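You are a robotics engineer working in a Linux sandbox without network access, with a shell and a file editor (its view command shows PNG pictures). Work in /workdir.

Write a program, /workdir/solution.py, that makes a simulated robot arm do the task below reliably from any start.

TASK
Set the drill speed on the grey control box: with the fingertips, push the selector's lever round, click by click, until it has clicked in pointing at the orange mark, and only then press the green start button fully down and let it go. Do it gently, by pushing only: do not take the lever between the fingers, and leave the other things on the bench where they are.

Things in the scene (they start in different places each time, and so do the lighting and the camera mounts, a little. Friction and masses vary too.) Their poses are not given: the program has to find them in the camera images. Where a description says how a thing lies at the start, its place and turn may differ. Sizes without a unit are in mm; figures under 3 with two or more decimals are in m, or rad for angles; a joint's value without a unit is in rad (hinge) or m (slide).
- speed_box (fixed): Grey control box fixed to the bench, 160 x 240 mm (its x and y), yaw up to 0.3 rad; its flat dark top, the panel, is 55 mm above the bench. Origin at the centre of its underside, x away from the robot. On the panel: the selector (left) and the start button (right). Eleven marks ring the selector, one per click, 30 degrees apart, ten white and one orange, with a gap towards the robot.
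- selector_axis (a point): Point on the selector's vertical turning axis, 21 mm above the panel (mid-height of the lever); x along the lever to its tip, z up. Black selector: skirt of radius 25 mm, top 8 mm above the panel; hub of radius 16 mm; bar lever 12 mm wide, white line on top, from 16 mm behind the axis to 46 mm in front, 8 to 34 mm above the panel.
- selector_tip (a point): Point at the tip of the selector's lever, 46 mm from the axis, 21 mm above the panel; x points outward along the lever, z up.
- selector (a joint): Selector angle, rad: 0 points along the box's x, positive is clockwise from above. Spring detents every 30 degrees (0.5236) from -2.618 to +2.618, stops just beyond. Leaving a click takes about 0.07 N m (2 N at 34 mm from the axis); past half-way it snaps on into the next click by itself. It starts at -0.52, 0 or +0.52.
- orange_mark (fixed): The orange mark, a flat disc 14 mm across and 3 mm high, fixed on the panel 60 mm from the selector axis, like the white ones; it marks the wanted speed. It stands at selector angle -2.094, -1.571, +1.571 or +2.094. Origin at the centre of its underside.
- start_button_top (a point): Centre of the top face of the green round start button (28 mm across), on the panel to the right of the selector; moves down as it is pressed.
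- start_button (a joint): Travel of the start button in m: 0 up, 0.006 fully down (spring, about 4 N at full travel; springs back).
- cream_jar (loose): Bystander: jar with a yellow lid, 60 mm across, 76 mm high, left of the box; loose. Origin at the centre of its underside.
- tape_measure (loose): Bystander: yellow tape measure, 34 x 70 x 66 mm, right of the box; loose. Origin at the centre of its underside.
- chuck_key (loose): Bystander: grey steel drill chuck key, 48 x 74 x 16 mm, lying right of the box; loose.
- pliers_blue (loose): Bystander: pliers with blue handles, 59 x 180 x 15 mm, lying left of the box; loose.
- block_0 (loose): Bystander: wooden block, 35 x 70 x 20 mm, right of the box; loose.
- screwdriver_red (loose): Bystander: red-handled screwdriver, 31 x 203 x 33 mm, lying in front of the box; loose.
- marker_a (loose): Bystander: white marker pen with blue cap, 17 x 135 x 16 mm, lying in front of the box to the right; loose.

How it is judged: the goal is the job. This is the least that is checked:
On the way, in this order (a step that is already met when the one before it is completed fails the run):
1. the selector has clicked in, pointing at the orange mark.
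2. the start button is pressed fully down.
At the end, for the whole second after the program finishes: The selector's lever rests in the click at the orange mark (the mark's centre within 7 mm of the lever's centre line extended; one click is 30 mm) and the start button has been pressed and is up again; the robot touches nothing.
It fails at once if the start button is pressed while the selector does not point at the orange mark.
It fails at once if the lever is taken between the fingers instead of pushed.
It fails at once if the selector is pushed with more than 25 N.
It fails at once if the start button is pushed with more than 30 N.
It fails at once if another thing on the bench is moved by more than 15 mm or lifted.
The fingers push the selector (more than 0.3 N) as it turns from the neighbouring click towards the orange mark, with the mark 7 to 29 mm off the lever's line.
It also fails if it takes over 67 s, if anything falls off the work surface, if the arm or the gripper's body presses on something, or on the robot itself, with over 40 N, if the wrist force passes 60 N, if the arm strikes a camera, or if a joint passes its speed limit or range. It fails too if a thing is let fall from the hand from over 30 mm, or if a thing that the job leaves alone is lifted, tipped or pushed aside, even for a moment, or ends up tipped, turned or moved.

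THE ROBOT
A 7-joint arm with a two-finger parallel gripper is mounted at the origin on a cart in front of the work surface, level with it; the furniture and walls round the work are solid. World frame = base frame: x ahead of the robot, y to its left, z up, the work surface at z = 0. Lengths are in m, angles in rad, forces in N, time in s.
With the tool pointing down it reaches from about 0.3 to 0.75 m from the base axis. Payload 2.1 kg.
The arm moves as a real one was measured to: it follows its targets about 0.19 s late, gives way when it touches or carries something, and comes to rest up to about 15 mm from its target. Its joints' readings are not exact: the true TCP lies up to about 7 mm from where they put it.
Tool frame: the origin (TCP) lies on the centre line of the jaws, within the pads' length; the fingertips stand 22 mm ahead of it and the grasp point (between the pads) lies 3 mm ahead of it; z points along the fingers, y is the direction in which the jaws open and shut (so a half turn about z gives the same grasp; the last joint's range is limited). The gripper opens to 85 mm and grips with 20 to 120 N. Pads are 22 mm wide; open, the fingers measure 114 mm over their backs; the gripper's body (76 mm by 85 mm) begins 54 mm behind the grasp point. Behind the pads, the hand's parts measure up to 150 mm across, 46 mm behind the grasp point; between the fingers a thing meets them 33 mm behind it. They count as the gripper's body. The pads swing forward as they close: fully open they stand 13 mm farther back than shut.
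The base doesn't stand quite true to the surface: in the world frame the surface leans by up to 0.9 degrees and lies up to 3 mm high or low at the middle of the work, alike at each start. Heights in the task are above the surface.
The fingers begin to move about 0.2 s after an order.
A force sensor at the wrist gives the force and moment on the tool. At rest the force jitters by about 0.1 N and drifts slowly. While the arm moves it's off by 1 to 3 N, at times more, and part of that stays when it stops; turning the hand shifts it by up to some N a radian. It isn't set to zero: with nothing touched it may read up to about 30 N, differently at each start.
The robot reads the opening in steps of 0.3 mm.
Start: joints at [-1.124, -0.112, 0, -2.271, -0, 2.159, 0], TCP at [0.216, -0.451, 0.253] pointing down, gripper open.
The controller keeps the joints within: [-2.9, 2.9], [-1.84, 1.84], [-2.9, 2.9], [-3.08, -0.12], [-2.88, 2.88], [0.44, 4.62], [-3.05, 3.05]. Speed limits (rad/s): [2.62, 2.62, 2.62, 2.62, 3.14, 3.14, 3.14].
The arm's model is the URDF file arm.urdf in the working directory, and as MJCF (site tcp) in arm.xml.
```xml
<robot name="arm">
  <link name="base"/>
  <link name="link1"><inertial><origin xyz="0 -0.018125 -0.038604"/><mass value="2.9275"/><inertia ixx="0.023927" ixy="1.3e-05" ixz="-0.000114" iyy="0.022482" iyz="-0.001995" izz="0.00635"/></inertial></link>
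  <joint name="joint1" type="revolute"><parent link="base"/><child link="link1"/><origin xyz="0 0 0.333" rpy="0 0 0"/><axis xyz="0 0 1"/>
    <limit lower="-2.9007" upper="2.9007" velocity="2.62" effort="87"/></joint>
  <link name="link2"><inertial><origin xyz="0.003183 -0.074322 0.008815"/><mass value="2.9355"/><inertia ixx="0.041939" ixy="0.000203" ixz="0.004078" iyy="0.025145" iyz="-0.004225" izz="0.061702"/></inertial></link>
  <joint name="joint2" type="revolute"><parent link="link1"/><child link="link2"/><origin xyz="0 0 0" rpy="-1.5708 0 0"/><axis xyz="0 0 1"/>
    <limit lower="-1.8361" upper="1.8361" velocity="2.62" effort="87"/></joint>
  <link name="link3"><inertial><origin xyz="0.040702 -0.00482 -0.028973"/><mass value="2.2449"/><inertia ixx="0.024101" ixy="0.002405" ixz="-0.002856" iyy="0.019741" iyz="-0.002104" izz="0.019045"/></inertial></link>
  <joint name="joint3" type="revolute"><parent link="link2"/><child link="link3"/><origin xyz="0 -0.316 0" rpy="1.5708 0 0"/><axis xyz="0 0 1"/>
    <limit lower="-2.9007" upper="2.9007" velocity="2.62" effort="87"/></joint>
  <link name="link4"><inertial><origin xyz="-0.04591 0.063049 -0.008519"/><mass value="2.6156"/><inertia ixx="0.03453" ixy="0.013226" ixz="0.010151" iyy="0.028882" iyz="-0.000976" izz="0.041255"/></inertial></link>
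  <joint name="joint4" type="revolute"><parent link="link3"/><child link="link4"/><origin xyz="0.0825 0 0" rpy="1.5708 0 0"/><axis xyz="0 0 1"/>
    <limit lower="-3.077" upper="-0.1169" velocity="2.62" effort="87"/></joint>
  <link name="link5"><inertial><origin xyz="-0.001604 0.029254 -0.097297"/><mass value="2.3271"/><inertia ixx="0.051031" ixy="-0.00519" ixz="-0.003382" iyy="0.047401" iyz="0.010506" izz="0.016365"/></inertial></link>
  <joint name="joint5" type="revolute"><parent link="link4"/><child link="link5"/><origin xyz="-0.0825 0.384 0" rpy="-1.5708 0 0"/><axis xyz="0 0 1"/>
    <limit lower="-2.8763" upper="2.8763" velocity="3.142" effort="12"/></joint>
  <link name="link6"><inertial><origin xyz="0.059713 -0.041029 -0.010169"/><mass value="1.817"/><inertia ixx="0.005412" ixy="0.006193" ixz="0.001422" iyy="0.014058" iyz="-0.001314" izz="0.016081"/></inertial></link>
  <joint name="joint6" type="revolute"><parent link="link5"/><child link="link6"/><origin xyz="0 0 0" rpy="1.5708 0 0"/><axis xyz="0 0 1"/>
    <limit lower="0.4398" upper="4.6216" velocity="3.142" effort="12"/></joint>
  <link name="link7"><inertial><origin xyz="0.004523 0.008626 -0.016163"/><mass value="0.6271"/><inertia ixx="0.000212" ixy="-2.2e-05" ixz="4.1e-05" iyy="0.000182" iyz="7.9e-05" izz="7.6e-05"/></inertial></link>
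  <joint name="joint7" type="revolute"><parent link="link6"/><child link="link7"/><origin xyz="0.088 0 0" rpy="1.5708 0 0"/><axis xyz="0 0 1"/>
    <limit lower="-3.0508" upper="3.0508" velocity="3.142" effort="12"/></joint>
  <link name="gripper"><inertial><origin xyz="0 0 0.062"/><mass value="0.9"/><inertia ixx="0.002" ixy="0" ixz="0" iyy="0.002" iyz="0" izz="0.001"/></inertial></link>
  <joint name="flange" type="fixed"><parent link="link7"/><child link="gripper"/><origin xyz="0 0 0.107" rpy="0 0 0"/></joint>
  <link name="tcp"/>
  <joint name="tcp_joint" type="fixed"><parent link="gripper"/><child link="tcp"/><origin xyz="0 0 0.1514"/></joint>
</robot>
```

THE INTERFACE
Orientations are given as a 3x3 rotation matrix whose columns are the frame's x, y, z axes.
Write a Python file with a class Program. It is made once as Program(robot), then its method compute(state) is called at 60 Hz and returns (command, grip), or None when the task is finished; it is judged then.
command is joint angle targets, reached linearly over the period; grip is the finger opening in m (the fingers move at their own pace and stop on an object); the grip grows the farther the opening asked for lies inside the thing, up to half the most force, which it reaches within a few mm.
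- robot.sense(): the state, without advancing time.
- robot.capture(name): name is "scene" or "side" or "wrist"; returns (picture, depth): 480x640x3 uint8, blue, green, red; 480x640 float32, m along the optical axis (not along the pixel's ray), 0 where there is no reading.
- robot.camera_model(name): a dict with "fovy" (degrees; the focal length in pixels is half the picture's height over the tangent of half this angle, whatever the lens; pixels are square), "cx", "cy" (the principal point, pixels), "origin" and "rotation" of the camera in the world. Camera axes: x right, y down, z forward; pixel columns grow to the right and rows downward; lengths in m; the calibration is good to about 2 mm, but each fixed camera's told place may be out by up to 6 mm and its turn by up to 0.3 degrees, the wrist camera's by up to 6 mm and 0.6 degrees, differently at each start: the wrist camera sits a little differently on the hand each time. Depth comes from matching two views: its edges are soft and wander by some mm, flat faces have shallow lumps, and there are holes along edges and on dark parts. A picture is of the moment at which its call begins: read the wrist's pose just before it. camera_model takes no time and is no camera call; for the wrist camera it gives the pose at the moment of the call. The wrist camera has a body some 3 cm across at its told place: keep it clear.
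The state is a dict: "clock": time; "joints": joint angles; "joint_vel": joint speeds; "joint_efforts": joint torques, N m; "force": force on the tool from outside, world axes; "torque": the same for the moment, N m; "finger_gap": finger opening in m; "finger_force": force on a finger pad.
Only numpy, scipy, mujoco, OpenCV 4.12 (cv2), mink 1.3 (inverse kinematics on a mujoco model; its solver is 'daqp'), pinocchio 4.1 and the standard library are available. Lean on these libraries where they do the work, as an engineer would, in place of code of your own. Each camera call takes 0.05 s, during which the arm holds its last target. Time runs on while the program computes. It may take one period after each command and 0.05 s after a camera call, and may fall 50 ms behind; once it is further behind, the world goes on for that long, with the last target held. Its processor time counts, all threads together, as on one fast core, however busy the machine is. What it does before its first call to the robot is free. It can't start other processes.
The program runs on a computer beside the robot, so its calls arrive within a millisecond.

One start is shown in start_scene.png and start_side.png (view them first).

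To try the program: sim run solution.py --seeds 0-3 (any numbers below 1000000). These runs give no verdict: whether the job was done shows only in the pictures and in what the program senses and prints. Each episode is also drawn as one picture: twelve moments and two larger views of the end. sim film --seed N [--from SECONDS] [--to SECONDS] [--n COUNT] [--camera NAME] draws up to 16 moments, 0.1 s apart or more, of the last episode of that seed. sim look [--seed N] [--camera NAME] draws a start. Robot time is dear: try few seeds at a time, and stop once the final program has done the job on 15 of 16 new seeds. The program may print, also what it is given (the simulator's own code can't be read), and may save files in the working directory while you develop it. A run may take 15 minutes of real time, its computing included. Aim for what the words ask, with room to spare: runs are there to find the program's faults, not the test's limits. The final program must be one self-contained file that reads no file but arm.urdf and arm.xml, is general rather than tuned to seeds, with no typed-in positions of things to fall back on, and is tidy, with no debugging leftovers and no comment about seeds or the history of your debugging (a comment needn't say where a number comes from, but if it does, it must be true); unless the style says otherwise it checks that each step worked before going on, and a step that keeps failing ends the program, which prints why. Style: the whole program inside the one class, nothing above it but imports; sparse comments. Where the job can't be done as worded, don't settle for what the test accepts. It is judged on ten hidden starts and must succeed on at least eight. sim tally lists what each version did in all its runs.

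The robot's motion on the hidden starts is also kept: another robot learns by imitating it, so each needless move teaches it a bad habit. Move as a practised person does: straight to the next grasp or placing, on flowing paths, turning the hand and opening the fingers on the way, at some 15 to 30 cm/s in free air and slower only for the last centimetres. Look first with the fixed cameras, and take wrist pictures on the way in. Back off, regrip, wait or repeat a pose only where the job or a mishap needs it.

```bash
cd /workdir; ls -la; cat arm.xml; sim --help; nproc
```

View /workdir/start_scene.png

View /workdir/start_side.png

```text
total 920
drwxr-xr-x  3 agent agent   4096 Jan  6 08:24 .
drwxr-xr-x 23 root  root    4096 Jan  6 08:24 ..
-rw-r--r--  1 agent agent   3548 Jan  1  1970 arm.urdf
-rw-r--r--  1 agent agent   2521 Jan  1  1970 arm.xml
drwxr-xr-x  2 agent agent   4096 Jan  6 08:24 pics
-rw-r--r--  1 agent agent 386719 Jan  1  1970 start_scene.png
-rw-r--r--  1 agent agent 529605 Jan  1  1970 start_side.png
<mujoco model="arm">
  <compiler angle="radian" eulerseq="XYZ"/>
  <worldbody>
    <body name="link1" pos="0 0 0.333" euler="0 0 0">
      <joint name="joint1" axis="0 0 1" range="-2.9007 2.9007" armature="0.187"/>
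      <inertial pos="0 -0.018125 -0.038604" mass="2.9275" fullinertia="0.023927 0.022482 0.00635 1.3e-05 -0.000114 -0.001995"/>
      <body name="link2" pos="0 0 0" euler="-1.5708 0 0">
        <joint name="joint2" axis="0 0 1" range="-1.8361 1.8361" armature="0.0886"/>
        <inertial pos="0.003183 -0.074322 0.008815" mass="2.9355" fullinertia="0.041939 0.025145 0.061702 0.000203 0.004078 -0.004225"/>
        <body name="link3" pos="0 -0.316 0" euler="1.5708 0 0">
          <joint name="joint3" axis="0 0 1" range="-2.9007 2.9007" armature="0.0942"/>
          <inertial pos="0.040702 -0.00482 -0.028973" mass="2.2449" fullinertia="0.024101 0.019741 0.019045 0.002405 -0.002856 -0.002104"/>
          <body name="link4" pos="0.0825 0 0" euler="1.5708 0 0">
            <joint name="joint4" axis="0 0 1" range="-3.077 -0.1169" armature="0.119"/>
            <inertial pos="-0.04591 0.063049 -0.008519" mass="2.6156" fullinertia="0.03453 0.028882 0.041255 0.013226 0.010151 -0.000976"/>
            <body name="link5" pos="-0.0825 0.384 0" euler="-1.5708 0 0">
              <joint name="joint5" axis="0 0 1" range="-2.8763 2.8763" armature="0.0706"/>
              <inertial pos="-0.001604 0.029254 -0.097297" mass="2.3271" fullinertia="0.051031 0.047401 0.016365 -0.00519 -0.003382 0.010506"/>
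              <body name="link6" pos="0 0 0" euler="1.5708 0 0">
                <joint name="joint6" axis="0 0 1" range="0.4398 4.6216" armature="0.0382"/>
                <inertial pos="0.059713 -0.041029 -0.010169" mass="1.817" fullinertia="0.005412 0.014058 0.016081 0.006193 0.001422 -0.001314"/>
                <body name="link7" pos="0.088 0 0" euler="1.5708 0 0">
                  <joint name="joint7" axis="0 0 1" range="-3.0508 3.0508" armature="0.0348"/>
                  <inertial pos="0.004523 0.008626 -0.016163" mass="0.6271" fullinertia="0.000212 0.000182 7.6e-05 -2.2e-05 4.1e-05 7.9e-05"/>
                  <body name="gripper" pos="0 0 0.107" euler="0 0 0">
                    <inertial pos="0 0 0.062" mass="0.9" diaginertia="0.002 0.002 0.001"/>
                    <site name="tcp" pos="0 0 0.1514"/>
                  </body>
                </body>
              </body>
            </body>
          </body>
        </body>
      </body>
    </body>
  </worldbody>
</mujoco>usage: sim [-h] {run,look,film,tally} ...

positional arguments:
  {run,look,film,tally}

options:
  -h, --help            show this help message and exit
4
```

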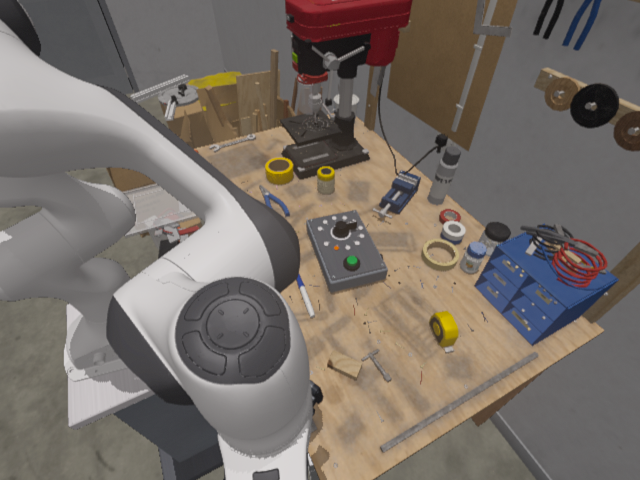

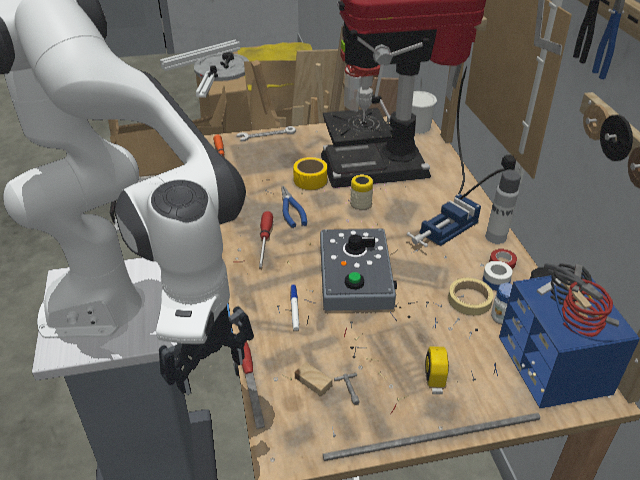

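```bash
cd /workdir; for c in run look film tally; do sim $c --help; done; ls pics; python -c "import matplotlib; print('mpl')"
mkdir -p data
cat > cap.py <<'E'
import numpy as np, pickle, time
class Program:
    def __init__(s, robot):
        s.r=robot
        d={}
        for n in ['scene','side','wrist']:
            d[n]=(robot.camera_model(n),)+tuple(robot.capture(n))
            print(n,d[n][0])
        st=robot.sense(); print(st); d['st']=st
        pickle.dump(d,open('/workdir/data/s%d.pkl'%int(time.time()*1000),'wb'))
    def compute(s,st): return None
E
sim run cap.py --seeds 0-3; ls data pics
```

```text
usage: sim run [-h] [--seeds SEEDS] [--film] program

positional arguments:
  program

options:
  -h, --help     show this help message and exit
  --seeds SEEDS
  --film
usage: sim look [-h] [--seed SEED] [--camera CAMERA]

options:
  -h, --help       show this help message and exit
  --seed SEED
  --camera CAMERA
usage: sim film [-h] [--seed SEED] [--from START] [--to STOP] [--n N]
                [--camera CAMERA]

options:
  -h, --help       show this help message and exit
  --seed SEED
  --from START
  --to STOP
  --n N
  --camera CAMERA
usage: sim tally [-h] [program]

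positional arguments:
  program

options:
  -h, --help  show this help message and exit
seed 0: ran (1.45 s)
  peaks (forces smoothed over 0.04 s; joint_speed as a share of its limit): {'wrist_N': 0.06, 'joint_speed': 0.0}
  printed:
    scene {'fovy': 68.55019422491576, 'cx': 317.6275072887134, 'cy': 234.15429164791834, 'origin': array([ 0.19690817, -0.58128028,  0.76658681]), 'rotation': array([[ 0.88065669, -0.35598251,  0.31260236],
           [-0.47325038, -0.63057968,  0.61514498],
           [-0.02186016, -0.68967073, -0.72379308]])}
    side {'fovy': 40.51157101855612, 'cx': 320.54533474752157, 'cy': 238.93551899134192, 'origin': array([ 0.21220409, -1.10603264,  1.04477568]), 'rotation': array([[ 0.96422393, -0.18152793,  0.19318341],
           [-0.26464628, -0.61707577,  0.74106669],
           [-0.0153155 , -0.7656795 , -0.64303991]])}
    wrist {'fovy': 70.42101037339353, 'cx': 321.53230983776143, 'cy': 234.75419756915772, 'origin': array([ 0.19363124, -0.37436892,  0.37247521]), 'rotation': array([[ 0.90139109,  0.41262861,  0.13126966],
           [ 0.43300395, -0.85806009, -0.27611675],
           [-0.00129642,  0.30572946, -0.95211754]])}
    {'clock': 0.15, 'joints': array([-1.12400165e+00, -1.11738439e-01, -9.45327834e-07, -2.27261030e+00,
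            1.11608579e-06,  2.15894812e+00, -1.44663951e-06]), 'joint_vel': array([ 5.49645077e-04,  5.11333383e-04, -7.41067990e-04,  6.38615553e-04,
            1.47732976e-03,  6.52515888e-04, -6.90526307e-06]), 'joint_efforts': array([ -0.20708802, -26.82385955,  -0.3409773 ,  23.13282961,
             0.65789814,   2.48491029,   0.05922507]), 'force': array([  3.35467101,   6.41984311, -10.71615435]), 'torque': array([ 0.19999255, -0.01673506,  0.05465458]), 'finger_force': 0.0, 'finger_gap': 0.085412}
seed 1: ran (1.45 s)
  peaks (forces smoothed over 0.04 s; joint_speed as a share of its limit): {'wrist_N': 0.06, 'joint_speed': 0.0}
  printed:
    scene {'fovy': 68.55019422491576, 'cx': 317.6275072887134, 'cy': 234.15429164791834, 'origin': array([ 0.2130647 , -0.56291359,  0.76946125]), 'rotation': array([[ 8.79351376e-01, -3.42710332e-01,  3.30591571e-01],
           [-4.76173272e-01, -6.32278491e-01,  6.11132494e-01],
           [-4.15480162e-04, -6.94819069e-01, -7.19184461e-01]])}
    side {'fovy': 40.51157101855612, 'cx': 320.54533474752157, 'cy': 238.93551899134192, 'origin': array([ 0.22966406, -1.10119333,  1.06810255]), 'rotation': array([[ 0.96890472, -0.16793665,  0.18171659],
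           [-0.24738505, -0.64285485,  0.72494019],
           [-0.00492663, -0.74735194, -0.66441011]])}
    wrist {'fovy': 70.42101037339353, 'cx': 321.53230983776143, 'cy': 234.75419756915772, 'origin': array([ 0.19362642, -0.37437077,  0.37247317]), 'rotation': array([[ 0.90139109,  0.41262861,  0.13126966],
           [ 0.43300395, -0.85806009, -0.27611675],
           [-0.00129642,  0.30572946, -0.95211754]])}
    {'clock': 0.15, 'joints': array([-1.12399842e+00, -1.11739749e-01, -3.72784448e-06, -2.27259561e+00,
           -4.38601159e-07,  2.15894784e+00, -5.07556904e-06]), 'joint_vel': array([-0.00088692,  0.00013264, -0.000884  , -0.00115267, -0.00068587,
           -0.00019418,  0.00022368]), 'joint_efforts': array([ -0.21421602, -26.82368786,  -0.33819627,  23.13598049,
             0.66055394,   2.48721192,   0.06330922]), 'force': array([ 1.00283166, -6.10606776, -2.73652725]), 'torque': array([ 0.01331436, -0.00256   , -0.0068314 ]), 'finger_force': 0.0, 'finger_gap': 0.085412}
seed 2: ran (1.45 s)
  peaks (forces smoothed over 0.04 s; joint_speed as a share of its limit): {'wrist_N': 0.06, 'joint_speed': 0.0}
  printed:
    scene {'fovy': 68.55019422491576, 'cx': 317.6275072887134, 'cy': 234.15429164791834, 'origin': array([ 0.1921981 , -0.58163641,  0.77515218]), 'rotation': array([[ 0.8855053 , -0.33504205,  0.32191178],
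           [-0.46460399, -0.64572762,  0.60595295],
           [ 0.00484761, -0.68613604, -0.7274571 ]])}
    side {'fovy': 40.51157101855612, 'cx': 320.54533474752157, 'cy': 238.93551899134192, 'origin': array([ 0.23476898, -1.1062138 ,  1.06318343]), 'rotation': array([[ 0.96740732, -0.16815532,  0.18933269],
           [-0.25304702, -0.61390272,  0.74772365],
           [-0.00950185, -0.7712634 , -0.63644519]])}
    wrist {'fovy': 70.42101037339353, 'cx': 321.53230983776143, 'cy': 234.75419756915772, 'origin': array([ 0.19362478, -0.374372  ,  0.37247279]), 'rotation': array([[ 0.90139109,  0.41262861,  0.13126966],
           [ 0.43300395, -0.85806009, -0.27611675],
           [-0.00129642,  0.30572946, -0.95211754]])}
    {'clock': 0.15, 'joints': array([-1.12399237e+00, -1.11736615e-01,  3.74927634e-06, -2.27261036e+00,
           -8.66081745e-06,  2.15893628e+00, -2.45538751e-06]), 'joint_vel': array([ 0.00083196, -0.00068994,  0.00095378, -0.00031837, -0.00044544,
            0.00143015,  0.00137389]), 'joint_efforts': array([ -0.20748211, -26.82888839,  -0.34088147,  23.13223481,
             0.66730004,   2.48402398,   0.06428849]), 'force': array([-0.27210957, -2.33298256, -9.16389704]), 'torque': array([ 0.07377216, -0.14068007,  0.02475212]), 'finger_force': 0.0, 'finger_gap': 0.085412}
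seed 3: ran (1.45 s)
  peaks (forces smoothed over 0.04 s; joint_speed as a share of its limit): {'wrist_N': 0.06, 'joint_speed': 0.0}
  printed:
    scene {'fovy': 68.55019422491576, 'cx': 317.6275072887134, 'cy': 234.15429164791834, 'origin': array([ 0.20172833, -0.56998861,  0.7795427 ]), 'rotation': array([[ 0.90190267, -0.29714198,  0.31349356],
           [-0.43141841, -0.65532683,  0.62002009],
           [ 0.02120674, -0.69444466, -0.71923354]])}
    side {'fovy': 40.51157101855612, 'cx': 320.54533474752157, 'cy': 238.93551899134192, 'origin': array([ 0.21173933, -1.10864846,  1.05974278]), 'rotation': array([[ 0.9704409 , -0.1357026 ,  0.19957272],
           [-0.23987146, -0.6334048 ,  0.73570377],
           [ 0.0265734 , -0.76182883, -0.6472331 ]])}
    wrist {'fovy': 70.42101037339353, 'cx': 321.53230983776143, 'cy': 234.75419756915772, 'origin': array([ 0.19362906, -0.37436846,  0.37247364]), 'rotation': array([[ 0.90139109,  0.41262861,  0.13126966],
           [ 0.43300395, -0.85806009, -0.27611675],
           [-0.00129642,  0.30572946, -0.95211754]])}
    {'clock': 0.15, 'joints': array([-1.12400356e+00, -1.11734058e-01,  1.95144053e-06, -2.27260453e+00,
            7.31389691e-06,  2.15894765e+00, -6.39234861e-06]), 'joint_vel': array([ 5.47243298e-04,  4.93938043e-04,  3.48128433e-04,  9.08036781e-05,
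            2.52794565e-04,  1.13110104e-03, -9.66952014e-04]), 'joint_efforts': array([ -0.2012155 , -26.82143113,  -0.3332686 ,  23.13377461,
             0.66504133,   2.48054769,   0.06057545]), 'force': array([ 3.03889661, -0.0435685 ,  0.27698122]), 'torque': array([-0.00679719, -0.05160211,  0.03001116]), 'finger_force': 0.0, 'finger_gap': 0.085412}
4 run
data:
s1799223886659.pkl
s1799223886674.pkl
s1799223886882.pkl
s1799223887850.pkl

pics:
Traceback (most recent call last):
  File "<string>", line 1, in <module>
    import matplotlib; print('mpl')
    ^^^^^^^^^^^^^^^^^
ModuleNotFoundError: No module named 'matplotlib'
```

```bash
cd /workdir; cat > v.py <<'E'
import pickle,glob,numpy as np,cv2
def cloud(m,d):
    f=240/np.tan(np.radians(m['fovy'])/2)
    u,v=np.meshgrid(np.arange(640),np.arange(480))
    return np.stack([(u-m['cx'])/f*d,(v-m['cy'])/f*d,d],-1)@m['rotation'].T+m['origin']
rows=[]
for fn in sorted(glob.glob('data/s*.pkl')):
    D=pickle.load(open(fn,'rb')); row=[]
    for n in ['scene','side']:
        m,im,d=D[n]; P=cloud(m,d)
        h=cv2.cvtColor(im,cv2.COLOR_BGR2HSV)
        g=(h[...,0]>55)&(h[...,0]<85)&(h[...,1]>120)&(h[...,2]>60)&(d>0)&(abs(P[...,2]-.06)<.03)
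        v,u=np.nonzero(g); print(n,g.sum(),np.median(P[g],0))
        u,v=int(np.median(u)),int(np.median(v))-15
        row.append(cv2.resize(im[v-55:v+55,u-55:u+55],(400,400),interpolation=cv2.INTER_CUBIC))
        z=cv2.applyColorMap(np.clip((P[...,2]+.01)/.11*255,0,255).astype('u1'),cv2.COLORMAP_JET); z[d==0]=0
        row.append(cv2.resize(z[v-55:v+55,u-55:u+55],(400,400),interpolation=0))
    rows.append(np.hstack(row))
cv2.imwrite('o.png',np.vstack(rows)); cv2.imwrite('w.png',D['wrist'][1])
E
python v.py
```

View /workdir/o.png

View /workdir/w.png

```text
scene 122 [ 0.48538328 -0.19369346  0.07028362]
side 132 [ 0.48912277 -0.19398878  0.06362607]
scene 85 [ 0.53349728 -0.17935641  0.07900143]
side 129 [ 0.5306735  -0.18088985  0.07471213]
scene 104 [ 0.54520634 -0.13054389  0.07299091]
side 114 [ 0.54628581 -0.13249379  0.06889973]
scene 106 [ 0.4602799  -0.17673026  0.07448364]
side 131 [ 0.46863423 -0.17177982  0.07059699]
```

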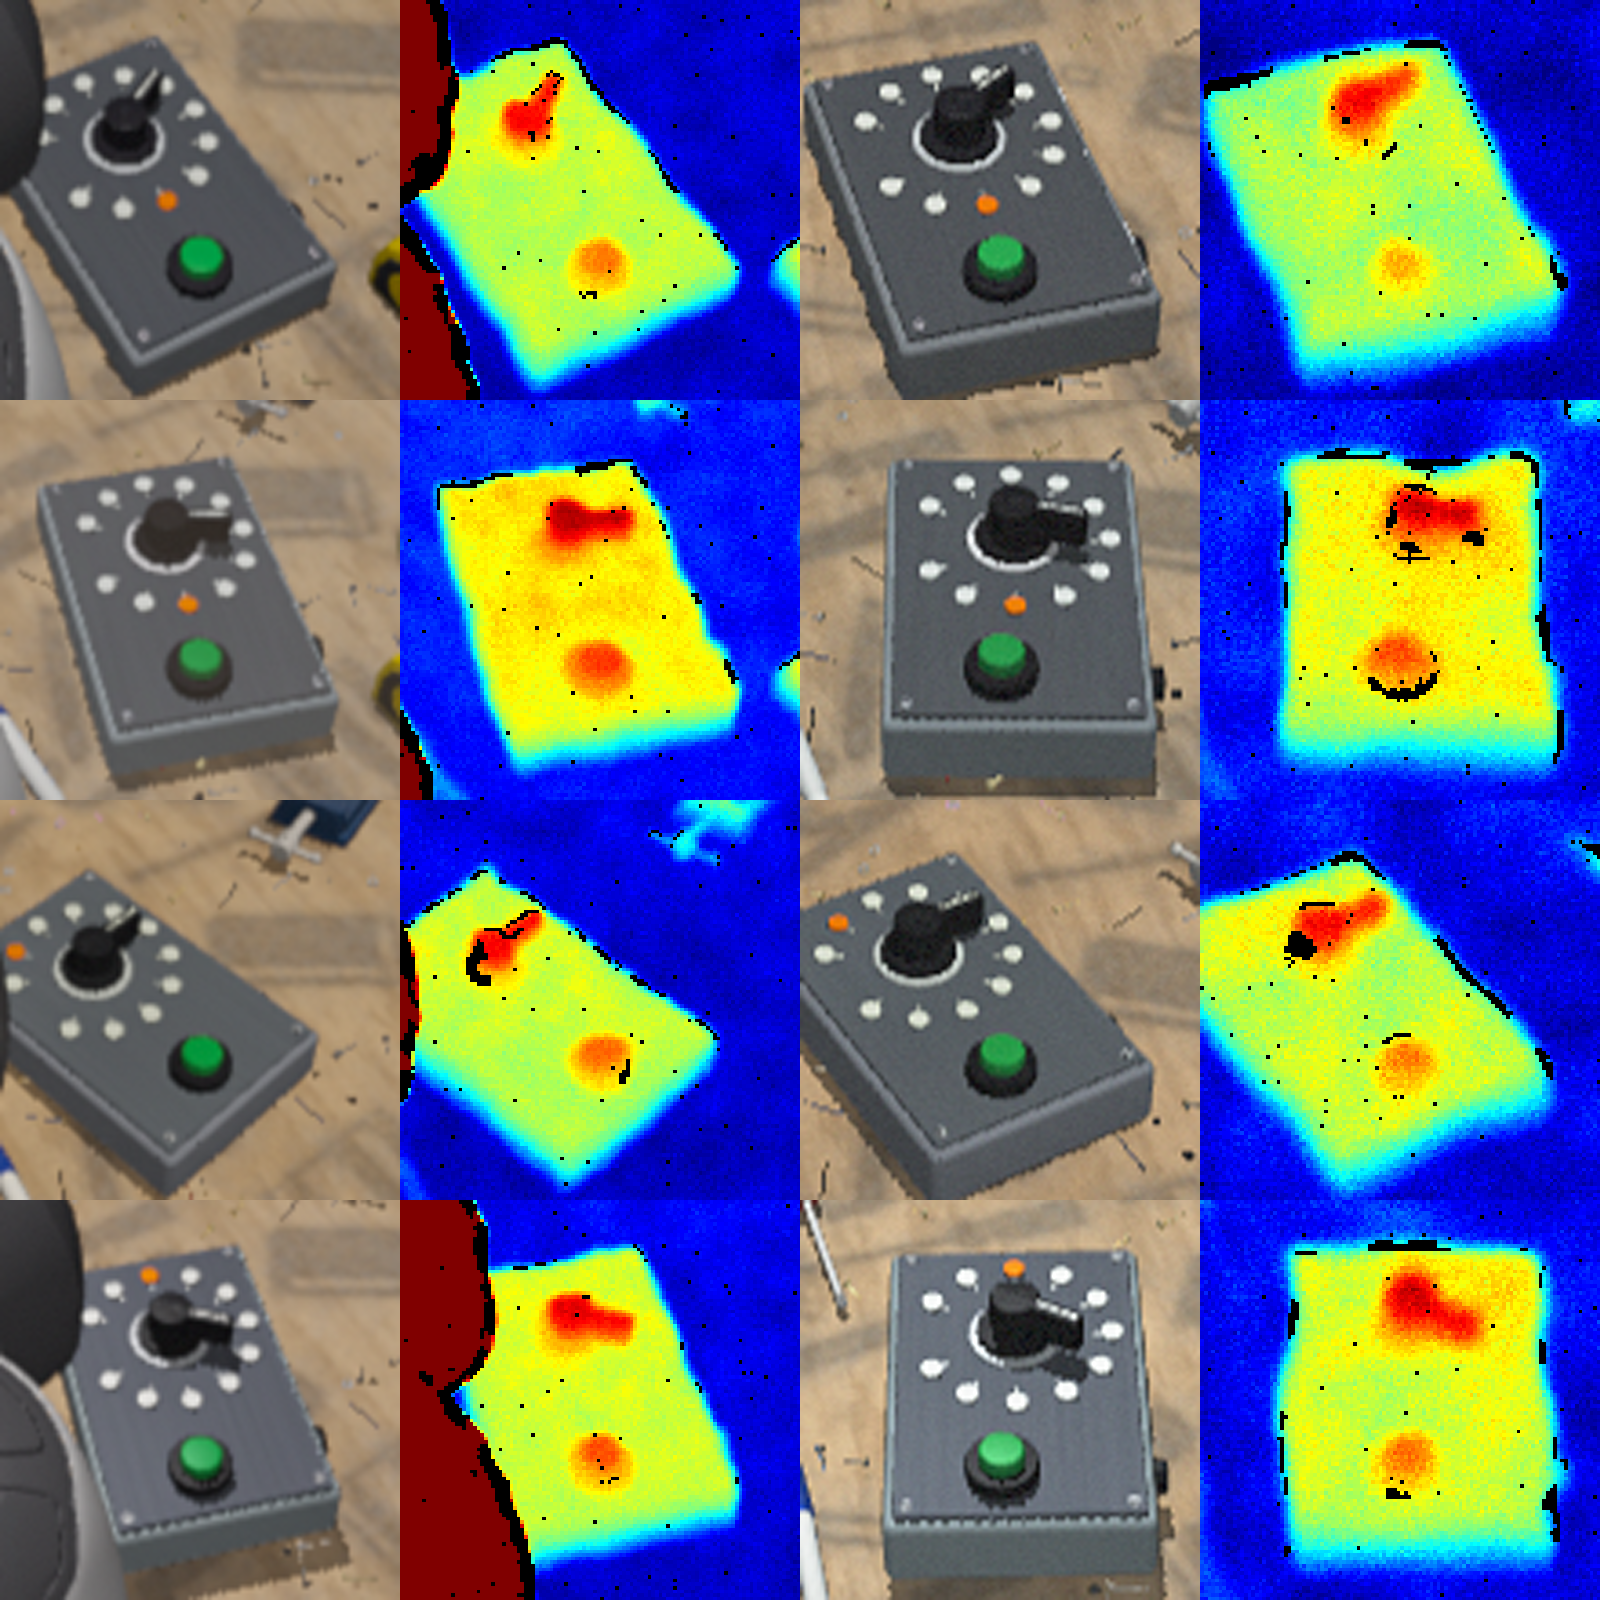

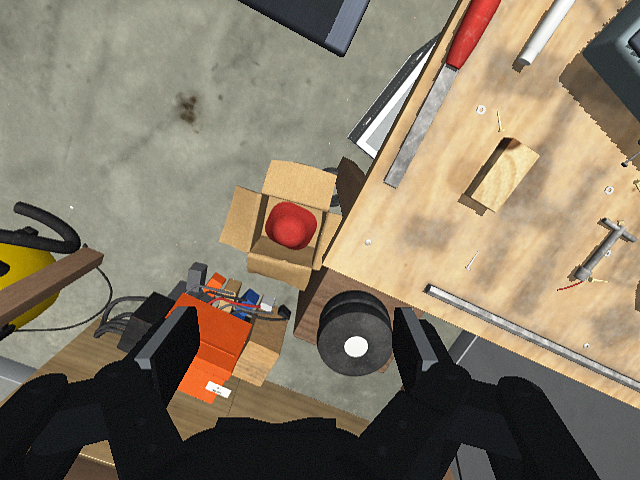

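```bash
cd /workdir; cat > probe.py <<'E'
import numpy as np, pickle, time, cv2, mujoco, mink
class Program:
    def __init__(s, robot):
        s.r=robot
        s.m=mujoco.MjModel.from_xml_path('arm.xml'); s.c=mink.Configuration(s.m); s.f=mink.Configuration(s.m)
        s.t=mink.FrameTask('tcp','site',1,0.5); s.p=mink.PostureTask(s.m,[0,0,.05,0,0,0,0])
        s.st=robot.sense(); s.c.update(s.st['joints']); s.p.set_target(s.st['joints'])
        s.log=[]; s.pics=[]; s.g=s.run()
    def snap(s,n):
        st=s.r.sense(); m=s.r.camera_model(n); im,d=s.r.capture(n); s.pics.append((n,st,m,im,d)); return m,im,d
    def ik(s,p,y):
        R=np.array([[np.cos(y),np.sin(y),0],[np.sin(y),-np.cos(y),0],[0,0,-1]])
        s.t.set_target(mink.SE3.from_rotation_and_translation(mink.SO3.from_matrix(R),p))
        for i in range(2): s.c.integrate_inplace(mink.solve_ik(s.c,[s.t,s.p],1/60,'daqp',1e-6),1/60)
        s.P,s.Y=p,y
        return s.c.q.copy()
    def mv(s,p,y,T,w=0):
        p0,y0=s.P,s.Y
        for u in np.linspace(0,1,int(T*60)):
            u=u**3*(10-15*u+6*u*u); yield s.ik(p0+(p-p0)*u,y0+(y-y0)*u)
        for i in range(int(w*60)): yield s.c.q.copy()
    def run(s):
        s.snap('wrist'); s.snap('scene'); m,im,d=s.snap('side')
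        f=240/np.tan(np.radians(m['fovy'])/2); u,v=np.meshgrid(np.arange(640),np.arange(480))
        P=np.stack([(u-m['cx'])/f*d,(v-m['cy'])/f*d,d],-1)@m['rotation'].T+m['origin']
        h=cv2.cvtColor(im,cv2.COLOR_BGR2HSV)
        b=np.median(P[(h[...,0]>55)&(h[...,0]<85)&(h[...,1]>120)&(h[...,2]>60)&(d>0)&(abs(P[...,2]-.06)<.03)],0)
        s.P=s.c.get_transform_frame_to_world('tcp','site').translation(); s.Y=-1.124
        a=b+[.03,.11,.15]
        yield from s.mv((a+s.P)/2,-.5,1.5,.3); s.snap('wrist')
        yield from s.mv(a,0,1.5,.8); s.snap('wrist')
        yield from s.mv(a-[0,0,.075],0,1,.8); s.snap('wrist')
        yield from s.mv(a-[.03,.03,.075],-1.5,3,.8); s.snap('wrist')
        yield from s.mv(b+[0,0,.06],-1.5,1.5,.8); s.snap('wrist');s.snap('side');s.snap('scene')
        yield from s.mv(b+[0,0,.045],-1.5,1.5,.8); s.snap('wrist')
    def compute(s,st):
        q=next(s.g,None)
        if q is None:
            pickle.dump((s.log,s.pics),open('/workdir/data/p%d.pkl'%int(time.time()*1000),'wb')); return None
        s.log.append((st,q)); return q,0.0
E
sim run probe.py --seeds 0-1; ls data pics
cat > v2.py <<'E'
import pickle,glob,numpy as np,cv2
rows=[]
for fn in sorted(glob.glob('data/p*.pkl'))[:1]:
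    L,pics=pickle.load(open(fn,'rb'))
    W=[p for p in pics if p[0]=='wrist']
    t=[]
    for n,st,m,im,d in W[:6]:
        z=cv2.applyColorMap(np.clip((d-.08)/.25*255,0,255).astype('u1'),cv2.COLORMAP_JET); z[d==0]=0
        t.append((im,z))
    cv2.imwrite('o.png',np.vstack([np.hstack([a[0] for a in t[:3]]),np.hstack([a[1] for a in t[:3]]),np.hstack([a[0] for a in t[3:]]),np.hstack([a[1] for a in t[3:]])]))
E
python v2.py
```

View /workdir/o.png

```text
seed 0: ran (16.15 s)
  peaks (forces smoothed over 0.04 s; joint_speed as a share of its limit): {'wrist_N': 1.13, 'joint_speed': 0.28}
seed 1: ran (16.15 s)
  peaks (forces smoothed over 0.04 s; joint_speed as a share of its limit): {'wrist_N': 1.25, 'joint_speed': 0.29}
seed 0 drawn, picture: /workdir/pics/film_6_0.png
seed 1 drawn, picture: /workdir/pics/film_6_1.png
2 run
data:
p1799223984321.pkl
p1799223984903.pkl
s1799223886659.pkl
s1799223886674.pkl
s1799223886882.pkl
s1799223887850.pkl

pics:
film_6_0.png
film_6_1.png
```

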